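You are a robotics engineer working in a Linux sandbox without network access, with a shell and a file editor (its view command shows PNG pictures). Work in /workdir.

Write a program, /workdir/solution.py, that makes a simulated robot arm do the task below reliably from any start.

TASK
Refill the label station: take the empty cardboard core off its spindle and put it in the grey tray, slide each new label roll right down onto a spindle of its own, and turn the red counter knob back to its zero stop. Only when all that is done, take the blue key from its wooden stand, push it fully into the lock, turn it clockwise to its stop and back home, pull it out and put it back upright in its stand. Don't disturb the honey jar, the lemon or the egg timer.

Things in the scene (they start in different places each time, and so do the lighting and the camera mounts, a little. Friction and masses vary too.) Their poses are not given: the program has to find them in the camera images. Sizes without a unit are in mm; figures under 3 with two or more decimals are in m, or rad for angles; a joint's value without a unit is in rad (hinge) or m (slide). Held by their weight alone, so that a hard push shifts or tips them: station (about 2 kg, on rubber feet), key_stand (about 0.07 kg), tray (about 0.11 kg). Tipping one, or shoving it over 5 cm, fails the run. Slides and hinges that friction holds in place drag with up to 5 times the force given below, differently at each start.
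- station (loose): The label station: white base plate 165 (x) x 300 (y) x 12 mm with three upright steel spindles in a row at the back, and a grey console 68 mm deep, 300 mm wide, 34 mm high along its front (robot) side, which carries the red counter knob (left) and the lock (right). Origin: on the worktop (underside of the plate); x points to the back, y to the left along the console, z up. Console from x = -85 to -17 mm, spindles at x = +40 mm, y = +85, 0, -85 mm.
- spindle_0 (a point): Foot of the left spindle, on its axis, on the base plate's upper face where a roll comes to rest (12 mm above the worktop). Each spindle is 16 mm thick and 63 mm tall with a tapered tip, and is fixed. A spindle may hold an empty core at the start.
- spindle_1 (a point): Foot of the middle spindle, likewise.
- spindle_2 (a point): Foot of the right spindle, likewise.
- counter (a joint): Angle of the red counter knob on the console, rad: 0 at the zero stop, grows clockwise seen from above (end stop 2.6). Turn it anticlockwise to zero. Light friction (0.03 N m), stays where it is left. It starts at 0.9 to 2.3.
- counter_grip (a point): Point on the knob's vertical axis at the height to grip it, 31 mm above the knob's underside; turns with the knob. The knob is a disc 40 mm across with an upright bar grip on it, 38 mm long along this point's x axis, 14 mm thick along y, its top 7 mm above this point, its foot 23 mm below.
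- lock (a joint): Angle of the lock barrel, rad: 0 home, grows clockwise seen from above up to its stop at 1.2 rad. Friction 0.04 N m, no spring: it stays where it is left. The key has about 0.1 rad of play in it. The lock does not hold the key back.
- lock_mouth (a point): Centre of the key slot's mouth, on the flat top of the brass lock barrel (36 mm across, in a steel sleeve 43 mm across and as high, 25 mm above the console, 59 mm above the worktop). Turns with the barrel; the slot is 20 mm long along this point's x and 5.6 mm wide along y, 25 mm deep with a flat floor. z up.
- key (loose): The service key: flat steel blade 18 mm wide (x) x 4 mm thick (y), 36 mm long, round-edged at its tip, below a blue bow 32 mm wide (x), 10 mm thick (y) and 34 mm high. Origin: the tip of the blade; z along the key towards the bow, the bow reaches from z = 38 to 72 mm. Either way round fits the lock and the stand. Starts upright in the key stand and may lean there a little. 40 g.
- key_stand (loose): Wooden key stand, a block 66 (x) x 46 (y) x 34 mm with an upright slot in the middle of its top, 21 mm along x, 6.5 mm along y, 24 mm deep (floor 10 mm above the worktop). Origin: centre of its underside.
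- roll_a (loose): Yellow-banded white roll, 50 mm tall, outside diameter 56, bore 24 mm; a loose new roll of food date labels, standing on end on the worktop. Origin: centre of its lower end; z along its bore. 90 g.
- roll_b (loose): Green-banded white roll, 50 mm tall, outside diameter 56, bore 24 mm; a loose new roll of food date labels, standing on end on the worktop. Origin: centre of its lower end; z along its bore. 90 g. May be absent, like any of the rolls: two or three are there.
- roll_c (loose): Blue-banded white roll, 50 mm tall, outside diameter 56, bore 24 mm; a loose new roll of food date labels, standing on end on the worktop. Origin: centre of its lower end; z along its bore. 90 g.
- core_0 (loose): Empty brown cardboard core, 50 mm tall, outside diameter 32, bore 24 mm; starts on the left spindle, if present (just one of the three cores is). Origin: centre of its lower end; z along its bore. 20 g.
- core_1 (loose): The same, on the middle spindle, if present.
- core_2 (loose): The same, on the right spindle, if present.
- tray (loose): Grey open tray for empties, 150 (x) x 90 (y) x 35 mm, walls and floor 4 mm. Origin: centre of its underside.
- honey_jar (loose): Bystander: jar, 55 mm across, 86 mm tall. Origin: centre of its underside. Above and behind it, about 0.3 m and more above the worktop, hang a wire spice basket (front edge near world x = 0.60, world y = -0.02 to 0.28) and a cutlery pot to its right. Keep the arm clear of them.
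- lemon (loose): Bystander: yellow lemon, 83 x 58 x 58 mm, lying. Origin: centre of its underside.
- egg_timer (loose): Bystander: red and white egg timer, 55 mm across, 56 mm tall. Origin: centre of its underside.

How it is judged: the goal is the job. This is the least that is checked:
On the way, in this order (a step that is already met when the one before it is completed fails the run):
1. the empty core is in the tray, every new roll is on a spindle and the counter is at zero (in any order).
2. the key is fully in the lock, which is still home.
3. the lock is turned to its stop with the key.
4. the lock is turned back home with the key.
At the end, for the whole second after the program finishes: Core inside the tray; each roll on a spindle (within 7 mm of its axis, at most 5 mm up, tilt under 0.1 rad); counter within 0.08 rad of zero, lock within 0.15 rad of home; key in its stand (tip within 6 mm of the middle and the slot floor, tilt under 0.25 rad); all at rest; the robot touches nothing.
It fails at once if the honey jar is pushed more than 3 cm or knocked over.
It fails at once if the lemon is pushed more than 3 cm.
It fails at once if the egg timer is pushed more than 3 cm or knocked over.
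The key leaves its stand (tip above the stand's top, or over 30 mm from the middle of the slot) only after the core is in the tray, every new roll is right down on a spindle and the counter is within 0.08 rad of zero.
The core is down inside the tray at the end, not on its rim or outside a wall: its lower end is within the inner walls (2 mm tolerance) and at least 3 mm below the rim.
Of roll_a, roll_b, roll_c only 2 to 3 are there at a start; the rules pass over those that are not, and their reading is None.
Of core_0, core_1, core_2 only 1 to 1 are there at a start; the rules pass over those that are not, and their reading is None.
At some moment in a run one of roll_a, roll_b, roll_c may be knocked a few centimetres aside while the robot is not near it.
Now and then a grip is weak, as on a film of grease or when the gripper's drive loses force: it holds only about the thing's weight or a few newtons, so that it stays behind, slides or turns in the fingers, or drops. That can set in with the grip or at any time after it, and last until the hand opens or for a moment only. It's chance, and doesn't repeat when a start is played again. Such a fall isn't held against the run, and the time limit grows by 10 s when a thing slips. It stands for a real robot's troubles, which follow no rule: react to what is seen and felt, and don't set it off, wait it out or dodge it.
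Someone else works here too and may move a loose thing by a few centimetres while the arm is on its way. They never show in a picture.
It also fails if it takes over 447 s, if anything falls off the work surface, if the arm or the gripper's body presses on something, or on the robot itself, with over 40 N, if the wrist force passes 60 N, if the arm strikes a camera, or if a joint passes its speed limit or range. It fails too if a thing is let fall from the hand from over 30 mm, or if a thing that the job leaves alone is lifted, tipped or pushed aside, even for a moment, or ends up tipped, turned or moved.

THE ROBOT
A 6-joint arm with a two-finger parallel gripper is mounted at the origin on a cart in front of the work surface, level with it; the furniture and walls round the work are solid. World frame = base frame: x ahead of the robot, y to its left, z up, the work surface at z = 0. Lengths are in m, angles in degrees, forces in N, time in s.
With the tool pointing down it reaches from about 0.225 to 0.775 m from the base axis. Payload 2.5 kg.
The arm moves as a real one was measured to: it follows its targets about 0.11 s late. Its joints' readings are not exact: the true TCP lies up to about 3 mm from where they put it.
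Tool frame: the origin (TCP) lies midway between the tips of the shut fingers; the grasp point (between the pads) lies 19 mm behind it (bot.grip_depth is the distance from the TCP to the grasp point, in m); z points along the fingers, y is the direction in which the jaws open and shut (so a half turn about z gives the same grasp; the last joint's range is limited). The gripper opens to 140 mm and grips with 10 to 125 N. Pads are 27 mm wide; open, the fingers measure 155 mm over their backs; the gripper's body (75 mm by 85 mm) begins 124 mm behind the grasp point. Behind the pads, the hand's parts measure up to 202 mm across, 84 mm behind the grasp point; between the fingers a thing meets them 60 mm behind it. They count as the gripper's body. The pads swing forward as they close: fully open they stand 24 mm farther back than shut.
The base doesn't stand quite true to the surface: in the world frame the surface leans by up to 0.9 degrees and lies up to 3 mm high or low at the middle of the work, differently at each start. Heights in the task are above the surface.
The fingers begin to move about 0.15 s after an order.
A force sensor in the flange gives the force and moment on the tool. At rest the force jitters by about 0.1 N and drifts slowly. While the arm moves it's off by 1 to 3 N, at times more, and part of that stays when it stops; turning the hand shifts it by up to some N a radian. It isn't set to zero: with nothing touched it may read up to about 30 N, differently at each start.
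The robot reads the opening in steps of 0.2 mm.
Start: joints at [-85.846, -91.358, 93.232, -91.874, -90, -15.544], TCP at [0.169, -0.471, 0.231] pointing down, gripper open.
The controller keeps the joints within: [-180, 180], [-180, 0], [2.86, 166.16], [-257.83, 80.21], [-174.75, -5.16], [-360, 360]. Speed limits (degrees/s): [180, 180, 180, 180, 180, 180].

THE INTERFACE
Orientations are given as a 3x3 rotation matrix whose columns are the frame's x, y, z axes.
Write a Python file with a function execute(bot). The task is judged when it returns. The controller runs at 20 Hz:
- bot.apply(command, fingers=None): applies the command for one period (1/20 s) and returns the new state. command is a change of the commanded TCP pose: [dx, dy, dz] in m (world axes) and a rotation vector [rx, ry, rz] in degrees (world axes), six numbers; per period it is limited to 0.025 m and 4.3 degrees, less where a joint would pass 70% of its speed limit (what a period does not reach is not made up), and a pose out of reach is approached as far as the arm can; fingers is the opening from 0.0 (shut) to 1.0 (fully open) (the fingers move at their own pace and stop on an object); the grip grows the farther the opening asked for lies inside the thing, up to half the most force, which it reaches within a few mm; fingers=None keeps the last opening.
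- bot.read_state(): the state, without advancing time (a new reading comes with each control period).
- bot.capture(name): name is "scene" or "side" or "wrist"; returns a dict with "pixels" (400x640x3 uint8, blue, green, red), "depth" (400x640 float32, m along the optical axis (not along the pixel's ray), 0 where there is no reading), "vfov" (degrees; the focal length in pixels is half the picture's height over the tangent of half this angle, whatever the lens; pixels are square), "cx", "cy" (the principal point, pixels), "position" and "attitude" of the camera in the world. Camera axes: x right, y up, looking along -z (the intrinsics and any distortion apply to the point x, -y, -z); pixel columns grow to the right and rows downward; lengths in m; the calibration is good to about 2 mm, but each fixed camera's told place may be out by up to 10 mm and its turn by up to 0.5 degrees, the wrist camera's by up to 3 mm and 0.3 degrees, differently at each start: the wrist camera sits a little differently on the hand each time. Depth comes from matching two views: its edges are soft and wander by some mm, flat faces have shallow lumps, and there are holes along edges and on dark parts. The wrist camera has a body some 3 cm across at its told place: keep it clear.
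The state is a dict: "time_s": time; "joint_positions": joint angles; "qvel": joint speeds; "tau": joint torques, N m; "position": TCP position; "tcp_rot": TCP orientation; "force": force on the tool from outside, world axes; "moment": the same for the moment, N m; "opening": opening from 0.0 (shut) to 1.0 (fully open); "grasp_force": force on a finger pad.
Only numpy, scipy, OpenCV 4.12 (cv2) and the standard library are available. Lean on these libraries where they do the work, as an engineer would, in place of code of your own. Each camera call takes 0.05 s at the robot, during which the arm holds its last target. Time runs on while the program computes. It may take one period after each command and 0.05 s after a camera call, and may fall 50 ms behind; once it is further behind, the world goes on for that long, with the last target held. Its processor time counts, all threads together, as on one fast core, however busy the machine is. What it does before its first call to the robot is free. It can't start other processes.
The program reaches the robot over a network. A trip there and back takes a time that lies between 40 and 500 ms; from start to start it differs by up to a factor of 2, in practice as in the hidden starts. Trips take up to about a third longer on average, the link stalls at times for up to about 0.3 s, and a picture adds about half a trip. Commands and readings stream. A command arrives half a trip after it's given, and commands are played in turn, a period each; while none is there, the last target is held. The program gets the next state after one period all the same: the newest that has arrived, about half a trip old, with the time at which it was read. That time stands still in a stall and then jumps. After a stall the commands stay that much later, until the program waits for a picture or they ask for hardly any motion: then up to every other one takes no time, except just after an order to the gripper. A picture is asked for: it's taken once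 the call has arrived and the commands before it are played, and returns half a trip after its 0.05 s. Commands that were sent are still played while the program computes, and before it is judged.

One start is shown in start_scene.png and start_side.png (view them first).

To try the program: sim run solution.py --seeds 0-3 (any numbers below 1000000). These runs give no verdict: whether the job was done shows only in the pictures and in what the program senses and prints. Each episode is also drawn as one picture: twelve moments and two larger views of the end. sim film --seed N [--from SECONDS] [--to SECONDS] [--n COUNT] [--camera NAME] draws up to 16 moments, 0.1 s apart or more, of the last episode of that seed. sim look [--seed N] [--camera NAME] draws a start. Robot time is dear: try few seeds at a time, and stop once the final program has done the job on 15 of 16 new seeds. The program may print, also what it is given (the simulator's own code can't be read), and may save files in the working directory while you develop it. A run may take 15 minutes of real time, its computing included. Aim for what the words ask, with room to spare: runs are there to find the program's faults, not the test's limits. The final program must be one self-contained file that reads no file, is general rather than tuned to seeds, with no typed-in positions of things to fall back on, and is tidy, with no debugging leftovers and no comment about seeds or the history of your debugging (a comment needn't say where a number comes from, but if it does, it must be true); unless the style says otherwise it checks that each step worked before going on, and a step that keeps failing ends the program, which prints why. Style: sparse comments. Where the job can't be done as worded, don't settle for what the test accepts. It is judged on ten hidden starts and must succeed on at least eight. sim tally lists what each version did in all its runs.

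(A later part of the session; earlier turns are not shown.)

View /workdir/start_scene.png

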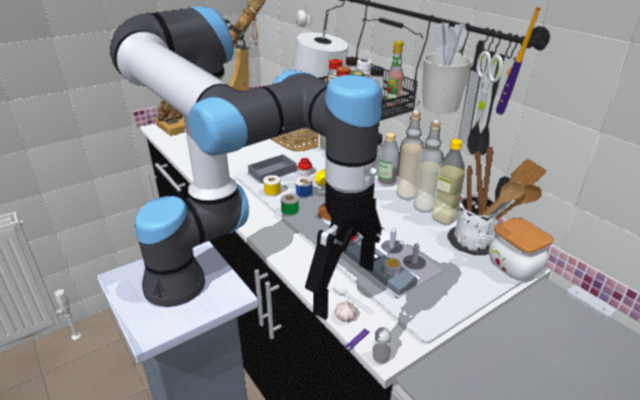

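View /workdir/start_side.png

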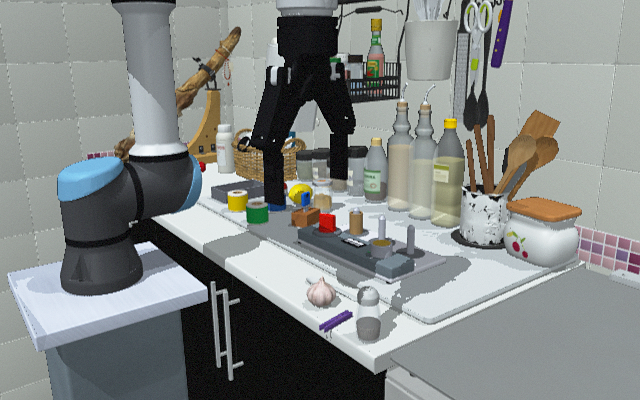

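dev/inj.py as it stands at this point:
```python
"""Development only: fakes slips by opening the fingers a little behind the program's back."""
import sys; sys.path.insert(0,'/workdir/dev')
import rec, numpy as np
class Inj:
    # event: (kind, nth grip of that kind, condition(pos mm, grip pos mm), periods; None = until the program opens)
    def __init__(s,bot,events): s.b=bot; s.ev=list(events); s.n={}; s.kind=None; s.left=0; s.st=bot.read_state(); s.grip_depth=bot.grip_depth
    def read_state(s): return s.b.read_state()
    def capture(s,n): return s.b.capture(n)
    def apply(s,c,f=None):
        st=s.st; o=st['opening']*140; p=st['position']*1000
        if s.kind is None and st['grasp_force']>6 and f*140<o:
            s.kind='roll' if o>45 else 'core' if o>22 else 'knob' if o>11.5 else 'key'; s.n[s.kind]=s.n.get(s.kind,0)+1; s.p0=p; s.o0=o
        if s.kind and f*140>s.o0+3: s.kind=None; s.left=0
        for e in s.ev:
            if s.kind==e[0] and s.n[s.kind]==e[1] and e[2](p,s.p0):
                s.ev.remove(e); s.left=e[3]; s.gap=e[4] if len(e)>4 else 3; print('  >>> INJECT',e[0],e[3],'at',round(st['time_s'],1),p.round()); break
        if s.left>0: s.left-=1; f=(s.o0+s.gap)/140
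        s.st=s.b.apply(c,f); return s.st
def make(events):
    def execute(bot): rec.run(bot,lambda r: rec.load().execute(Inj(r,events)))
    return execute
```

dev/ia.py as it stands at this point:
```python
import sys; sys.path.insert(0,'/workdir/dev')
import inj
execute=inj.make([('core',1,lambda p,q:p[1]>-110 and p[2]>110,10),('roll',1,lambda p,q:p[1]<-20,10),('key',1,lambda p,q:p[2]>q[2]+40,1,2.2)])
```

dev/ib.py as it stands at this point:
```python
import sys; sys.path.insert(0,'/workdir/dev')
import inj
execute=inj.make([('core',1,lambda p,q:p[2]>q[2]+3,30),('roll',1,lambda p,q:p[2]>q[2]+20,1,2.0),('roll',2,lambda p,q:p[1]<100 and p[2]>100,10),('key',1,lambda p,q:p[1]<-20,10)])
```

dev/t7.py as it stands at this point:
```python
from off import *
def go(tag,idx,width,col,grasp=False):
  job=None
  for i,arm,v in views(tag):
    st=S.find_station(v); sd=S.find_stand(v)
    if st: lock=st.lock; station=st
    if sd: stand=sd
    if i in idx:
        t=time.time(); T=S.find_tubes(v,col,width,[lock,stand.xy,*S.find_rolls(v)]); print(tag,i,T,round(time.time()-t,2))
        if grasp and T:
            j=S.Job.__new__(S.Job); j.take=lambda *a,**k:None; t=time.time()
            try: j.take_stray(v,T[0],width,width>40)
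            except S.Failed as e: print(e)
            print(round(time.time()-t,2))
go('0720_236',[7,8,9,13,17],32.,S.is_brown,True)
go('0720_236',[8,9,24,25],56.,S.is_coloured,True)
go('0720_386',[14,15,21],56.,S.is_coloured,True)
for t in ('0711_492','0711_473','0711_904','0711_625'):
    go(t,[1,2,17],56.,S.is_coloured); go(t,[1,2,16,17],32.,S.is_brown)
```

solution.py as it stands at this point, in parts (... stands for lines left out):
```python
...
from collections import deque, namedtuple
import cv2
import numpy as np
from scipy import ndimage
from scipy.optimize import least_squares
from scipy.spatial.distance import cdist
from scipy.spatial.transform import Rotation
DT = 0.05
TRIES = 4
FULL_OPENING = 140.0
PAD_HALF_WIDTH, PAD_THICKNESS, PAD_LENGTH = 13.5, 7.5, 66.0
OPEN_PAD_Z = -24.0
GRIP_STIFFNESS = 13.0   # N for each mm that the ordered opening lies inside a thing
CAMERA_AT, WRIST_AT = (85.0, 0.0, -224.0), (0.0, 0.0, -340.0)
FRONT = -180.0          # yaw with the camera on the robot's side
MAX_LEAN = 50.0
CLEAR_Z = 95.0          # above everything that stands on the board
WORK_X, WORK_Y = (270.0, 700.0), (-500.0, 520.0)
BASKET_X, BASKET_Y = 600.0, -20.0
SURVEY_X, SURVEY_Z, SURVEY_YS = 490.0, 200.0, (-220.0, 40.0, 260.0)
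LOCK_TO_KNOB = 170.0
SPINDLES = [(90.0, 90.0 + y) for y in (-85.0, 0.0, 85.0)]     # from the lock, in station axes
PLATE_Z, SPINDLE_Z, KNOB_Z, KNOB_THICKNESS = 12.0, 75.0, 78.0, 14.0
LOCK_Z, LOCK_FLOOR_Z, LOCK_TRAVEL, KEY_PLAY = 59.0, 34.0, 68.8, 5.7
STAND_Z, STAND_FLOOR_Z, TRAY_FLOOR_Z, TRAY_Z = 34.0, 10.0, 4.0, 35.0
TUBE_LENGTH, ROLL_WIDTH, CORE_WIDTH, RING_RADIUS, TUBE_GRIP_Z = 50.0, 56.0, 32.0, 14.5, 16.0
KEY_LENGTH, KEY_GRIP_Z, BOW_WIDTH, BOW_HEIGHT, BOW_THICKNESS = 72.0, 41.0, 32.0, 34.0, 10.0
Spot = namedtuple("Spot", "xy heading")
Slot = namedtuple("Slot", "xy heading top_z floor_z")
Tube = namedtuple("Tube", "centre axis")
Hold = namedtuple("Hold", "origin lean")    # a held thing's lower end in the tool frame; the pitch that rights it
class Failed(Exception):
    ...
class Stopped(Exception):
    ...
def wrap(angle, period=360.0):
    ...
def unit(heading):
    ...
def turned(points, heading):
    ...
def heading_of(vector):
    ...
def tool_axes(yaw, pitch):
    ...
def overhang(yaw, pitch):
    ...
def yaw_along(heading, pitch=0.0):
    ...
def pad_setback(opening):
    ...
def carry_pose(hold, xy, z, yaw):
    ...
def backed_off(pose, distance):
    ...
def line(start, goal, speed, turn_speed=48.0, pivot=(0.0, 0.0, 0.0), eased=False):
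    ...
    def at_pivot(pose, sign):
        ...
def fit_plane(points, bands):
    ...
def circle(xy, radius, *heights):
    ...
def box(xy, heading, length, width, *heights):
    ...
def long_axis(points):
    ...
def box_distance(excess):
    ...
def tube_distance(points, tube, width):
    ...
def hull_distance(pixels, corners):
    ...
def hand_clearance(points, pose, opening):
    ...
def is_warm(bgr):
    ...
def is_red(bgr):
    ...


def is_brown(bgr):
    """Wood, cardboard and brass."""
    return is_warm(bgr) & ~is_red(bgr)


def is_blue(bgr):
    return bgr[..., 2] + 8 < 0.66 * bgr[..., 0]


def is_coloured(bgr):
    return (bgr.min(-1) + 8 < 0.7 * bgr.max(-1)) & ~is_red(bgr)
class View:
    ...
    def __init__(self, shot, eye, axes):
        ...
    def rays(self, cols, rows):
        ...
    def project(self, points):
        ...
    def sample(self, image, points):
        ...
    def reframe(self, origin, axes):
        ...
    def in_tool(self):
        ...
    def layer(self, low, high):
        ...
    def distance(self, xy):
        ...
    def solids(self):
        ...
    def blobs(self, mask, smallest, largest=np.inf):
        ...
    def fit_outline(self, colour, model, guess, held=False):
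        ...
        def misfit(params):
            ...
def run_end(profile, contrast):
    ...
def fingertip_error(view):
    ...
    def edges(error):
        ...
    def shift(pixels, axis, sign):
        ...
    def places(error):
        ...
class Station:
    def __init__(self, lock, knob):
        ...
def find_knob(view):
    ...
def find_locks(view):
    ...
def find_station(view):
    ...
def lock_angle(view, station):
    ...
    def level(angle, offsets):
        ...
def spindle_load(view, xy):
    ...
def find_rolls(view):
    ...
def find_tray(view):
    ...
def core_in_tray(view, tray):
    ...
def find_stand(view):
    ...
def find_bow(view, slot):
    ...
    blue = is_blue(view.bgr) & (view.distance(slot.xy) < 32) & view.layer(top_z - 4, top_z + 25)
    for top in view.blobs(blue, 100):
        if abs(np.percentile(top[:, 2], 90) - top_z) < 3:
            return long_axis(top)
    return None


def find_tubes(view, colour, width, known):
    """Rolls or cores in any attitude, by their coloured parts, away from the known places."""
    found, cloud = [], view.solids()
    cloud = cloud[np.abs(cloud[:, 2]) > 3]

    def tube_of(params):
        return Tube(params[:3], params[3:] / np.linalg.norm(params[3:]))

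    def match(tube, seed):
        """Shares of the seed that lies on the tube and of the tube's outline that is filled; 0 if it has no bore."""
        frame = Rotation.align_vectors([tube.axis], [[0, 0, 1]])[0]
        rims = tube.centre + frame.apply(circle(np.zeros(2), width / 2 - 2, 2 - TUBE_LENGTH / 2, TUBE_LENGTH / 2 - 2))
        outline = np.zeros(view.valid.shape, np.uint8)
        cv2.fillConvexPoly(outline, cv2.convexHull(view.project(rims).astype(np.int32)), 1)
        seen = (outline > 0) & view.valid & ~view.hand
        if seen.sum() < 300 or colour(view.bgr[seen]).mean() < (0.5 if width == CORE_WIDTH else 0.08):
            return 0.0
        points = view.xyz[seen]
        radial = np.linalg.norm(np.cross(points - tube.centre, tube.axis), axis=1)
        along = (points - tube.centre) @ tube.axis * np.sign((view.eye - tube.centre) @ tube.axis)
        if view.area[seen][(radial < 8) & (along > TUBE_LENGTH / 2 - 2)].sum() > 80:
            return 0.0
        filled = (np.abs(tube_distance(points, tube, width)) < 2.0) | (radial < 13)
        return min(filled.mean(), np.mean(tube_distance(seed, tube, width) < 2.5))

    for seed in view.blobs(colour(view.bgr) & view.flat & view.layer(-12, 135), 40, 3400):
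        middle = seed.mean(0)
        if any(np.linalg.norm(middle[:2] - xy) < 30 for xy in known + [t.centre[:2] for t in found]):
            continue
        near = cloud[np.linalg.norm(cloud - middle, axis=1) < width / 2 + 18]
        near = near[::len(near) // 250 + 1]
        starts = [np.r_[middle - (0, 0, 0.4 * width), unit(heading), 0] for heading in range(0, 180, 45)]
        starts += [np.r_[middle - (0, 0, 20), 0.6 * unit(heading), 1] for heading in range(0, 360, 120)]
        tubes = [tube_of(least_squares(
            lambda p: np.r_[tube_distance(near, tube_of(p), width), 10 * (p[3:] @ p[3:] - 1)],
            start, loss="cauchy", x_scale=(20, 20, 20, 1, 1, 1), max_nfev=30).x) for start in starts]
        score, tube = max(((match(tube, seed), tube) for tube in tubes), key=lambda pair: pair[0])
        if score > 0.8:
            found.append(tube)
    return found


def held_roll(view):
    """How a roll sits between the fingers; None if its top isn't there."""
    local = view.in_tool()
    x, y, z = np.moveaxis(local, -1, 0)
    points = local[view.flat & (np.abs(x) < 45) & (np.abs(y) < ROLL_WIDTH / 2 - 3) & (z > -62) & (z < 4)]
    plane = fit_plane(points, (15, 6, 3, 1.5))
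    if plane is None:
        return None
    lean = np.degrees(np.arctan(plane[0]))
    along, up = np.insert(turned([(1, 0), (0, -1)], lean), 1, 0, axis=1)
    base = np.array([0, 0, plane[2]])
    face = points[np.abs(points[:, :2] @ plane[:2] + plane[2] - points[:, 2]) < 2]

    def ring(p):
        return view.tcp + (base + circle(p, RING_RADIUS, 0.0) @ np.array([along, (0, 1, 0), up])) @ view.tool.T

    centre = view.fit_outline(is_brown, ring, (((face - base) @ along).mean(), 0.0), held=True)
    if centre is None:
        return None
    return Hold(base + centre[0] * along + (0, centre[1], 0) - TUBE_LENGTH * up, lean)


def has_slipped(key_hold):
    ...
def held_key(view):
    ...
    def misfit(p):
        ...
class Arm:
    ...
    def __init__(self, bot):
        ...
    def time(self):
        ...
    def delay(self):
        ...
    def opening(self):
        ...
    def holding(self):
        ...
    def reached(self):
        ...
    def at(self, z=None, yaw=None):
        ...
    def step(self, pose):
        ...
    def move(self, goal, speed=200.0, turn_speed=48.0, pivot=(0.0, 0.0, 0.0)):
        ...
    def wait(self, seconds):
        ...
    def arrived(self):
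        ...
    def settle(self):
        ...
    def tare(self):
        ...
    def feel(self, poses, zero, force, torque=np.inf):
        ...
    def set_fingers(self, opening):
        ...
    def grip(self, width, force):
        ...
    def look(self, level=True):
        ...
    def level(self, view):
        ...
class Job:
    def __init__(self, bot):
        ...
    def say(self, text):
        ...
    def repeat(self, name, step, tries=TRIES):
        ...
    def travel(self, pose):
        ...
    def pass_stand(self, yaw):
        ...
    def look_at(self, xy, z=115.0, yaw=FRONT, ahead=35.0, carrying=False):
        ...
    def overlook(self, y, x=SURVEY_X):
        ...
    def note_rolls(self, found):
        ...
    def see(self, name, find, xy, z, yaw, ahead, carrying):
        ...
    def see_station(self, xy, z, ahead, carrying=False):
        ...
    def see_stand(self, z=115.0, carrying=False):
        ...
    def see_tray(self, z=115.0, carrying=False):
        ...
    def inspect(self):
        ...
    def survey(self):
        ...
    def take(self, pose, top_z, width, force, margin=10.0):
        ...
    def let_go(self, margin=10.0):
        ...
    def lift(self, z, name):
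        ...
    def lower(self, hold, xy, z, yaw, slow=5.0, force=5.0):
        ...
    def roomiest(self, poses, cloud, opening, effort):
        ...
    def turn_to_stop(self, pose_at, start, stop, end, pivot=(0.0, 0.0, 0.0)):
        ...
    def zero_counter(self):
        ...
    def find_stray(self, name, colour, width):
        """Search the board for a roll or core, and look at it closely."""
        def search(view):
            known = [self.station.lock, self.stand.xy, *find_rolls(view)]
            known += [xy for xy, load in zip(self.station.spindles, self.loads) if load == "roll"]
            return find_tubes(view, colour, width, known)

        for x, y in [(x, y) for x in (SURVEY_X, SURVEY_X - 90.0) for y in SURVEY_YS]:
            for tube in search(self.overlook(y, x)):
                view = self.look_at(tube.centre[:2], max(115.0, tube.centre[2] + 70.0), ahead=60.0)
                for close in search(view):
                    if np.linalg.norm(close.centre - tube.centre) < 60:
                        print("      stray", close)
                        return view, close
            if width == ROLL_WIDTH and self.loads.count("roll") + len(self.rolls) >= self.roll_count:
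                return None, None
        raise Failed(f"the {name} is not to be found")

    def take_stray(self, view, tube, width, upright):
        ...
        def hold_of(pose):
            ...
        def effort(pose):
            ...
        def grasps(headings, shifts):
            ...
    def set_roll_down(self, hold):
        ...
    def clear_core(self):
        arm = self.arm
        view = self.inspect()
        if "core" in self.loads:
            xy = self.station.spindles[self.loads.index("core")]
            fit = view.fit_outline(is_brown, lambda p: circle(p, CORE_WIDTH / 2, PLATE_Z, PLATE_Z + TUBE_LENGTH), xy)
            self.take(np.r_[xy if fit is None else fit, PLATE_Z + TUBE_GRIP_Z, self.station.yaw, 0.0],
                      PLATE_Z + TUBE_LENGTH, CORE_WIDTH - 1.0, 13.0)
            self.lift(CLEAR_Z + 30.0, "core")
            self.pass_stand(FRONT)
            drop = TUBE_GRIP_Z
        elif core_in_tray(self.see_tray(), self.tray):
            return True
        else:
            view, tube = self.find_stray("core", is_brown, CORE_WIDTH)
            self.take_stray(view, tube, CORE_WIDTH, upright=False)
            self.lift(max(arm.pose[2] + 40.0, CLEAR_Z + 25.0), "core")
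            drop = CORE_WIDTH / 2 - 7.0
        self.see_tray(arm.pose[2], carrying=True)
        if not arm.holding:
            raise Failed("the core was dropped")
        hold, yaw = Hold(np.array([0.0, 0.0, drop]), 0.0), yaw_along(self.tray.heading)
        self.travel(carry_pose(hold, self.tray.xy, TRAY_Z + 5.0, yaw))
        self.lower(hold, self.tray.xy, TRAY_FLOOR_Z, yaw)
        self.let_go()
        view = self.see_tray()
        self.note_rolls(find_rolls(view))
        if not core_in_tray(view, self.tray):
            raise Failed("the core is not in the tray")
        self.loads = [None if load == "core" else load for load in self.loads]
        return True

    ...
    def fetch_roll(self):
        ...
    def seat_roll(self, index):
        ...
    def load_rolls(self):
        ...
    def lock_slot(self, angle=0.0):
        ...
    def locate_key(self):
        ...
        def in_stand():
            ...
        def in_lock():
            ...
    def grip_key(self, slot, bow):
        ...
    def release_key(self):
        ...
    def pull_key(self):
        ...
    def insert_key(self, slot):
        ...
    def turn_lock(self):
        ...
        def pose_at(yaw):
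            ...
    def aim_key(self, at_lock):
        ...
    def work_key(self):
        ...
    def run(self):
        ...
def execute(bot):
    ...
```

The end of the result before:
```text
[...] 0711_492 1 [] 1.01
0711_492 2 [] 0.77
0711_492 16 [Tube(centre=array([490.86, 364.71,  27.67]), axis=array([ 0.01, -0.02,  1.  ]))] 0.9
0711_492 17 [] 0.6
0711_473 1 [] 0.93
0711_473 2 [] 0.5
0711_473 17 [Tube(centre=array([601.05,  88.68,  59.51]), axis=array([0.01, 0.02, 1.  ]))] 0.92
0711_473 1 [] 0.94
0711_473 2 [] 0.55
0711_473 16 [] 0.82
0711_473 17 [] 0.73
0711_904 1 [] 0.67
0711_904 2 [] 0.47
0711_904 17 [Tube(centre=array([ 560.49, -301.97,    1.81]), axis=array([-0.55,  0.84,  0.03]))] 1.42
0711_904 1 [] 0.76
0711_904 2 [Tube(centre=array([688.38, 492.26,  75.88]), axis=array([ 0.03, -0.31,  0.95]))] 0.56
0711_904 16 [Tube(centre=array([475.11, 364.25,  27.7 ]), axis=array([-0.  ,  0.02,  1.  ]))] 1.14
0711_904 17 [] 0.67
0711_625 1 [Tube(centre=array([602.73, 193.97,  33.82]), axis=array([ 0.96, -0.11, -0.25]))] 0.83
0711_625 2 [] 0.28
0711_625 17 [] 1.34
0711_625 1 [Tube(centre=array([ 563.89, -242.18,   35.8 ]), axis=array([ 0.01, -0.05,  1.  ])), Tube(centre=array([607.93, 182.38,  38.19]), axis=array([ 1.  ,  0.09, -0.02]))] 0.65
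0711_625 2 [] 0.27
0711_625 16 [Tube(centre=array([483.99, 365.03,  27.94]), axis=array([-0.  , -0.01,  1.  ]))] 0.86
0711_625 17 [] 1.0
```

```bash
cd /workdir; python3 - <<'E'
s=open('solution.py').read()
def rep(a,b,n=1):
    global s
    assert s.count(a)==n,(a,s.count(a))
    s=s.replace(a,b)
def between(a,b,new):
    global s
    i=s.index(a);j=s.index(b,i);s=s[:i]+new+s[j:]
between('def find_tubes(view','def held_roll','''def tube_match(view, tube, width, colour, seed):
    """How well a tube explains its part of the picture and the coloured seed it was fitted to, 0 to 1."""
    frame = Rotation.align_vectors([tube.axis], [[0, 0, 1]])[0]
    rims = tube.centre + frame.apply(circle(np.zeros(2), width / 2 - 2, 2 - TUBE_LENGTH / 2, TUBE_LENGTH / 2 - 2))
    hull = cv2.convexHull(view.project(rims).astype(np.int32))
    seen = (cv2.fillConvexPoly(np.zeros(view.valid.shape, np.uint8), hull, 1) > 0) & view.valid & ~view.hand
    if seen.sum() < max(0.8 * cv2.contourArea(hull), 300):
        return 0.0
    points, coloured = view.xyz[seen], colour(view.bgr[seen]).mean()
    radial = np.linalg.norm(np.cross(points - tube.centre, tube.axis), axis=1)
    along = (points - tube.centre) @ tube.axis * np.sign((view.eye - tube.centre) @ tube.axis)
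    lidded = view.area[seen][(radial < 8) & (along > TUBE_LENGTH / 2 - 3)].sum() > 80
    if lidded or not (0.5 < coloured if width == CORE_WIDTH else 0.08 < coloured < 0.95):
        return 0.0
    filled = (np.abs(tube_distance(points, tube, width)) < 2.0) | (radial < 13)
    if DEBUG and filled.mean()>.7: print("   m",tube.centre,tube.axis,round(filled.mean(),2),round(np.mean(tube_distance(seed, tube, width) < 2.0),2),round(coloured,2))
    return min(filled.mean(), np.mean(tube_distance(seed, tube, width) < 2.0))


def find_tubes(view, colour, width, known):
    """Rolls or cores in any attitude, by their coloured parts, away from the known places; best first."""
    found, cloud = [], view.solids()
    cloud = cloud[np.abs(cloud[:, 2]) > 3]

    def tube_of(params):
        return Tube(params[:3], params[3:] / np.linalg.norm(params[3:]))

    patches = cv2.erode((colour(view.bgr) & view.layer(-14, 135)).astype(np.uint8), np.ones((2, 2))) > 0
    for seed in view.blobs(patches & view.valid, 60, 3400):
        middle = np.median(seed, axis=0)
        if any(np.linalg.norm(middle[:2] - xy) < 33 for xy in known + [tube.centre[:2] for _, tube in found]):
            continue
        near = cloud[np.linalg.norm(cloud - middle, axis=1) < width / 2 + 18]
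        near = near[::len(near) // 250 + 1]
        starts = [np.r_[middle - (0, 0, 0.4 * width), unit(heading), 0] for heading in range(0, 180, 45)]
        starts += [np.r_[middle - (0, 0, 15), 0.6 * unit(heading), 1] for heading in range(0, 360, 120)]
        tubes = [tube_of(least_squares(
            lambda p: np.r_[tube_distance(near, tube_of(p), width), 10 * (p[3:] @ p[3:] - 1)],
            start, loss="cauchy", x_scale=(20, 20, 20, 1, 1, 1), max_nfev=30).x) for start in starts]
        best = max(((tube_match(view, tube, width, colour, seed), tube) for tube in tubes), key=lambda pair: pair[0])
        if best[0] > 0.85:
            found.append(best)
    return [tube for _, tube in sorted(found, key=lambda pair: -pair[0])]


''')
rep('''def is_blue(bgr):''','''def is_cardboard(bgr):
    return is_brown(bgr) & (bgr[..., 1] - bgr[..., 0] < 0.7 * (bgr[..., 2] - bgr[..., 0]))


def is_blue(bgr):''')
rep('"core", is_brown,','"core", is_cardboard,')
rep('DT = 0.05','DEBUG=0\nDT = 0.05')
open('solution.py','w').write(s)
E
sed -i 's/S.is_brown/S.is_cardboard/g; s/,True)/)/; s/^def go/S.DEBUG=0\ndef go/' dev/t7.py; python3 dev/t7.py; sed -i 's/S.DEBUG=0/S.DEBUG=1/' dev/t7.py;  python3 dev/t7.py | grep " m " | awk '{k=$2 $3; if(!(substr(k,1,6) in s)){s[substr(k,1,6)]=1; print}}' | head -50
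```

```text
0720_236 7 [] 0.3
0720_236 8 [] 0.42
0720_236 9 [Tube(centre=array([521.69,  91.56,  15.16]), axis=array([-0.02, -1.  , -0.  ]))] 0.74
0720_236 13 [Tube(centre=array([521.86,  93.17,  15.16]), axis=array([ 0.03,  1.  , -0.  ]))] 0.7
0720_236 17 [Tube(centre=array([522.07,  93.28,  15.2 ]), axis=array([-0.01, -1.  ,  0.  ]))] 0.65
0720_236 8 [] 0.61
0720_236 9 [] 1.04
0720_236 24 [Tube(centre=array([ 525.43, -162.78,   47.58]), axis=array([0.5 , 0.07, 0.86]))] 0.57
0720_236 25 [Tube(centre=array([ 526.51, -163.27,   47.64]), axis=array([-0.5 , -0.08, -0.86]))] 0.55
0720_386 14 [] 0.34
0720_386 15 [Tube(centre=array([573.74,  58.88,  27.61]), axis=array([ 0.87, -0.49,  0.01]))] 1.23
0720_386 21 [Tube(centre=array([573.61,  58.87,  27.52]), axis=array([-0.87,  0.49, -0.  ]))] 1.02
0711_492 1 [] 0.76
0711_492 2 [] 0.63
0711_492 17 [] 0.78
0711_492 1 [] 0.64
0711_492 2 [] 0.3
0711_492 16 [Tube(centre=array([491.86, 363.79,  35.65]), axis=array([0.  , 0.04, 1.  ]))] 0.52
0711_492 17 [] 0.17
0711_473 1 [] 0.72
0711_473 2 [] 0.49
0711_473 17 [] 0.4
0711_473 1 [] 0.45
0711_473 2 [] 0.24
0711_473 16 [] 0.68
0711_473 17 [] 0.51
0711_904 1 [] 0.57
0711_904 2 [] 0.35
0711_904 17 [] 1.26
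0711_904 1 [] 0.41
0711_904 2 [] 0.24
0711_904 16 [] 0.72
0711_904 17 [] 0.46
0711_625 1 [] 1.0
0711_625 2 [] 0.37
0711_625 17 [] 1.17
0711_625 1 [Tube(centre=array([ 563.59, -242.32,   36.14]), axis=array([-0.01,  0.06, -1.  ]))] 0.69
0711_625 2 [] 0.1
0711_625 16 [Tube(centre=array([483.77, 364.62,  27.95]), axis=array([0.01, 0.01, 1.  ]))] 0.56
0711_625 17 [] 0.44
   m [518.77  67.63  15.69] [-0.01  1.   -0.03] 0.82 0.98 0.66
   m [518.8   69.22  15.66] [-0.01  1.   -0.04] 0.83 0.99 0.69
   m [521.69  91.56  15.16] [-0.02 -1.   -0.  ] 1.0 1.0 1.0
   m [521.73  93.2   15.17] [0.02 1.   0.  ] 0.99 1.0 1.0
   m [521.86  93.17  15.16] [ 0.03  1.   -0.  ] 0.99 0.99 1.0
   m [522.07  93.28  15.2 ] [-0.01 -1.    0.  ] 0.99 1.0 1.0
   m [ 525.43 -162.78   47.58] [0.5  0.07 0.86] 1.0 1.0 0.59
   m [ 526.51 -163.27   47.64] [-0.5  -0.08 -0.86] 1.0 1.0 0.46
   m [573.73  58.42  27.74] [ 0.89 -0.46 -0.  ] 0.96 0.78 0.89
   m [568.15  61.34  27.73] [ 0.89 -0.46  0.01] 0.95 0.78 0.88
   m [574.72  58.98  27.61] [ 0.89 -0.46 -0.  ] 0.93 0.7 0.77
   m [573.32  59.41  27.58] [ 0.89 -0.46  0.01] 1.0 0.7 0.77
   m [573.61  58.87  27.52] [ 0.87 -0.49  0.  ] 1.0 1.0 0.77
   m [ 535.35 -152.77   38.63] [ 0.11 -0.13  0.99] 0.74 0.57 0.55
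   m [ 544.   -173.16   44.96] [-0.66  0.11 -0.74] 0.71 0.85 0.55
   m [488.83 364.71  27.62] [-0.01  0.02 -1.  ] 0.84 0.96 0.93
   m [488.57 364.82  27.65] [ 0.    0.02 -1.  ] 0.83 0.96 0.93
   m [488.78 364.73  27.62] [ 0.   -0.01  1.  ] 0.84 0.96 0.93
   m [491.86 363.79  35.65] [0.   0.04 1.  ] 0.86 0.95 0.91
   m [479.79 365.76  27.56] [-0.  0.  1.] 0.78 0.97 0.54
   m [479.68 365.64  27.62] [-0.01 -0.    1.  ] 0.8 0.96 0.53
   m [475.57 361.95  27.74] [0.   0.03 1.  ] 0.79 0.97 0.9
   m [476.91 362.36  34.79] [-0.05  0.01  1.  ] 0.78 0.94 0.91
   m [ 553.08 -227.14   37.89] [-0.    0.01  1.  ] 0.73 1.0 0.36
   m [607.98 192.8   29.54] [ 1.   -0.05  0.02] 0.71 0.87 0.94
   m [ 562.65 -242.2    36.65] [-0.09  0.08 -0.99] 0.92 1.0 0.88
   m [ 563.59 -242.32   36.14] [-0.01  0.06 -1.  ] 0.99 1.0 0.9
   m [483.77 364.62  27.95] [0.01 0.01 1.  ] 0.87 0.95 0.89
```

```bash
cd /workdir; python3 - <<'E'
s=open('solution.py').read()
def rep(a,b,n=1):
    global s
    assert s.count(a)==n,(a,s.count(a))
    s=s.replace(a,b)
rep('''    if DEBUG and filled.mean()>.7: print("   m",tube.centre,tube.axis,round(filled.mean(),2),round(np.mean(tube_distance(seed, tube, width) < 2.0),2),round(coloured,2))
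    return min(filled.mean(), np.mean(tube_distance(seed, tube, width) < 2.0))''','''    return filled.mean() if np.mean(tube_distance(seed, tube, width) < 2.0) > 0.6 else 0.0''')
rep('DEBUG=0\n','')
rep('def find_tubes(view, colour, width, known):','def find_tubes(view, colour, width, known, least):')
rep('if best[0] > 0.85:','if best[0] > least:')
rep('''        best = max(((tube_match''','''        top_z = np.percentile(seed[:, 2], 90)
        rim = cv2.minEnclosingCircle(seed[seed[:, 2] > top_z - 4, :2].astype(np.float32))[0]
        tubes.append(Tube(np.r_[rim, top_z - TUBE_LENGTH / 2], np.array([0.0, 0.0, 1.0])))
        best = max(((tube_match''')
rep('def search(view):','def search(view, least):')
rep('width, known)\n','width, known, least)\n')
rep('search(self.overlook(y, x))','search(self.overlook(y, x), 0.7)')
rep('in search(view):','in search(view, 0.82):')
open('solution.py','w').write(s)
E
sed -i 's/S.find_rolls(v)\])/S.find_rolls(v)],.7)/; s/print(tag,i,T,/print(tag,i,[tuple(t) for t in T],/' dev/t7.py; python3 dev/t7.py | grep -v '\[\]'
cat > dev/ia.py <<'E'
import sys; sys.path.insert(0,'/workdir/dev')
import inj
execute=inj.make([('roll',1,lambda p,q:p[1]<-20,10),('key',1,lambda p,q:p[2]>q[2]+40,1,2.2),('key',2,lambda p,q:p[1]<-250 and p[2]<q[2]+35 ,400,2),('key',3,lambda p,q:p[1]>-100,10)])
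E
cat > dev/ib.py <<'E'
import sys; sys.path.insert(0,'/workdir/dev')
import inj
execute=inj.make([('roll',1,lambda p,q:p[1]<100 and p[2]>100,10),('key',1,lambda p,q:p[2]>q[2]+60,10)])
E
(sim run dev/ia.py --seeds 1 > a.log 2>&1 &  sim run dev/ib.py --seeds 2 > b.log 2>&1; wait); cat a.log b.log
```

```text
0720_236 8 [(array([595.46,  67.12,  40.24]), array([0., 0., 1.])), (array([518.8 ,  69.22,  15.66]), array([-0.01,  1.  , -0.04]))] 0.3
0720_236 9 [(array([521.69,  91.56,  15.16]), array([-0.02, -1.  , -0.  ]))] 0.47
0720_236 13 [(array([521.74,  89.38,  15.16]), array([0.03, 1.  , 0.  ]))] 0.48
0720_236 17 [(array([522.01,  88.83,  15.22]), array([0.02, 1.  , 0.  ]))] 0.5
0720_236 24 [(array([ 525.43, -162.78,   47.58]), array([0.5 , 0.07, 0.86]))] 0.37
0720_236 25 [(array([ 526.51, -163.27,   47.64]), array([-0.5 , -0.08, -0.86]))] 0.41
0720_386 14 [(array([573.73,  58.42,  27.74]), array([-0.89,  0.46,  0.  ]))] 0.22
0720_386 15 [(array([574.72,  58.98,  27.61]), array([-0.89,  0.46,  0.  ]))] 0.57
0720_386 21 [(array([573.32,  59.41,  27.58]), array([-0.89,  0.46, -0.01]))] 0.86
0711_492 1 [(array([ 544.  , -173.16,   44.96]), array([-0.66,  0.11, -0.74]))] 0.45
0711_492 16 [(array([490.49, 368.24,  27.55]), array([0., 0., 1.]))] 0.43
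0711_473 16 [(array([481.75, 365.94,  27.74]), array([0., 0., 1.]))] 0.74
0711_904 16 [(array([473.78, 365.21,  27.58]), array([0., 0., 1.])), (array([600.64,  88.26,  39.93]), array([0., 0., 1.]))] 0.31
0711_625 1 [(array([ 553.08, -227.14,   37.89]), array([-0.  ,  0.01,  1.  ]))] 0.73
0711_625 17 [(array([607.98, 192.8 ,  29.54]), array([ 1.  , -0.05,  0.02]))] 0.86
0711_625 1 [(array([ 563.59, -242.32,   36.14]), array([-0.01,  0.06, -1.  ]))] 0.5
0711_625 16 [(array([485.88, 369.23,  27.81]), array([0., 0., 1.])), (array([593.02,  88.04,  40.13]), array([0., 0., 1.]))] 0.27
seed 1: stopped at 201.28 s: the program stopped with an error, or used up its computing time (201.28 s, 6.84 s of it while the program computed)
  peaks (forces smoothed over 0.04 s; joint_speed as a share of its limit): {'wrist_N': 21.74, 'joint_speed': 0.57}; upsets: ['roll_b knocked at 53.4 s']
  printed:
    Traceback (most recent call last):
      File "/workdir/dev/inj.py", line 20, in execute
        def execute(bot): rec.run(bot,lambda r: rec.load().execute(Inj(r,events)))
                          ~~~~~~~^^^^^^^^^^^^^^^^^^^^^^^^^^^^^^^^^^^^^^^^^^^^^^^^^
      File "/workdir/dev/rec.py", line 19, in run
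        pickle.dump((r.shots,r.log),open('/workdir/data/%s.pkl'%tag,'wb'))
        ~~~~~~~~~~~^^^^^^^^^^^^^^^^^^^^^^^^^^^^^^^^^^^^^^^^^^^^^^^^^^^^^^^
    OSError: [Errno 27] File too large
           [[-0.22, -2.83, -0.87], [-0.05, -2.85, -0.85], [-0.41, -2.84, -0.85]] 0.5 [array([439.09, 126.47]), array([511.94, 196.86])] Spot(xy=array([485.  , 366.92]), heading=2.671276092529297) Slot(xy=array([463.55,  32.68]), heading=175.2191345512727, top_z=34.0, floor_z=10.0)
    [  7.7 s] survey: done
          station [ 485.08 -301.25] 8.19 119.6
          loads [None, 'core', None]
          grip 12.9 23.4
          stop True 2.7 0.0 23.5
    [ 24.6 s] counter: done
          station [ 484.85 -301.46] 8.3 -2.2
          loads [None, 'core', None]
          grip 30.4 10.3
    [ 43.4 s] core: done
          roll [ 437.89  126.12   16.   -172.5     0.  ] 14.6
          grip 54.8 19.7
          hold Hold(origin=array([-0.11,  0.05, 16.51]), lean=0.10509223757149191)
      >>> INJECT roll 10 at 54.0 [524. -31. 113.]
          station [ 484.91 -301.35] 8.31 -2.6
          loads [None, 'other', None]
    [ 56.8 s] rolls: the roll was dropped
          stray Tube(centre=array([ 528.77, -164.16,   47.11]), axis=array([0.47, 0.08, 0.88]))
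          grasp [ 529.67 -164.01   40.17 -170.75   -7.5 ] 10.311296424299659 Hold(origin=array([14.7 , -0.  , 13.22]), lean=-36.028527361113866)
          grip 55.1 26.5
          set down [437.89 126.12] 54.25870122155287 [ 442.01  126.12   19.34 -180.    -36.03] 29.15686336580552
          station [ 484.87 -301.43] 8.32 -1.2
          loads [None, None, None]
          roll [ 437.66  125.86   16.   -172.5     0.  ] 14.5
          grip 55.1 29.6
          hold Hold(origin=array([-0.23,  0.05, 16.63]), lean=0.17879106650738374)
          hold Hold(origin=array([-0.2 ,  0.07, 16.65]), lean=0.20998114994109415)
          seat 11.8
          station [ 484.92 -301.31] 8.31 -0.9
          loads ['roll', None, None]
          roll [ 468.77  260.52   16.   -172.5     0.  ] 14.3
          grip 55.1 29.2
          hold Hold(origin=array([-0.19,  0.06, 16.61]), lean=0.14715677148405967)
          hold Hold(origin=array([-0.19,  0.08, 16.62]), lean=0.17945110404190862)
          seat 11.8
          station [ 484.93 -301.4 ] 8.32 -2.1
          loads ['roll', 'roll', None]
    [127.4 s] rolls: done
          grip 9.3 20.8
      >>> INJECT key 1 at 135.3 [462.  32.  94.]
          blade 1.14 0.82 [-1.5 56.6]
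          key Hold(origin=array([-0.36,  0.  , 56.62]), lean=-0.36495831623374664)
          floor True -0.29 [0.8 0.8 1.8]
    [145.0 s] key: the key slid in the fingers
          grip 9.3 20.8
          blade -0.21 0.04 [-0.57 41.31]
          key Hold(origin=array([-0.78,  0.  , 41.31]), lean=0.2652521114900029)
          blade -0.21 0.09 [-0.64 41.45]
          key Hold(origin=array([-0.85,  0.  , 41.45]), lean=0.3148484809726624)
          lock [ 483.84 -301.43] -1.0
      >>> INJECT key 400 at 161.1 [ 484. -301.   87.]
          floor False -1.5 [-0.1  0.5  0.7]
          grip 9.3 20.9
          stop True -3.9 0.0 21.2
          stop True 4.1 0.0 21.2
          blade 0.04 0.17 [-0.46 41.17]
          key Hold(origin=array([-0.43,  0.  , 41.17]), lean=0.13722086613837042)
          lock [ 483.87 -301.26] -1.0
      >>> INJECT key 10 at 185.6 [513. -92. 137.]
    [186.7 s] key: the key slipped out of the fingers
    [190.8 s] key: the key is neither in its stand nor in the lock
    [194.3 s] key: the key is neither in its stand nor in the lock
    [197.7 s] key: the key is neither in its stand nor in the lock
    [201.1 s] key: the key is neither in its stand nor in the lock
    [201.1 s] stopped: key keeps failing
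    tag 0732_236 shots 40 real 408 in captures 56
seed 1 drawn, picture: /workdir/pics/film_13_1.png
1 run
seed 2: stopped at 77.11 s: the force at the wrist passed 60 N (77.11 s, 4.47 s of it while the program computed)
  peaks (forces smoothed over 0.04 s; joint_speed as a share of its limit): {'wrist_N': 61.59, 'joint_speed': 0.57}; upsets: ['roll_a was moved 19 mm at 37.4 s', 'roll_b knocked at 61.0 s']
  printed:
           [[-1.13, -0.14, 0.09], [-1.07, -0.18, -0.04], [-1.12, -0.14, 0.1]] 0.61 [array([510.92, 184.12]), array([427.41, 129.06])] Spot(xy=array([492.09, 375.08]), heading=3.2636301517486572) Slot(xy=array([485.57,  41.8 ]), heading=154.69164410094018, top_z=34.0, floor_z=10.0)
    [  9.2 s] survey: done
          station [ 454.17 -340.37] -6.72 98.6
          loads [None, 'core', None]
          grip 12.9 23.7
          stop True 2.9 0.0 23.9
    [ 26.8 s] counter: done
          station [ 454.14 -340.41] -6.67 1.5
          loads [None, 'core', None]
          grip 30.4 10.5
    [ 49.0 s] core: done
          roll [ 443.76  120.13   16.   -187.5     0.  ] 11.9
          grip 55.1 31.3
          hold Hold(origin=array([-0.23, -0.07, 16.18]), lean=0.1902169722025676)
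      >>> INJECT roll 10 at 60.2 [478.  91. 111.]
          station [ 454.12 -340.29] -6.7 -1.0
          loads [None, None, None]
    [ 64.9 s] rolls: the roll was dropped
          stray Tube(centre=array([587.34,  33.89,  27.49]), axis=array([-0.88,  0.47, -0.01]))
          grasp [ 588.15   33.45   20.55 -208.3    -7.5 ] 1.507170072574283 Hold(origin=array([-24.81,  -0.  ,  -3.91]), lean=82.9033509908029)
seed 2 drawn, picture: /workdir/pics/film_14_2.png
1 run
```

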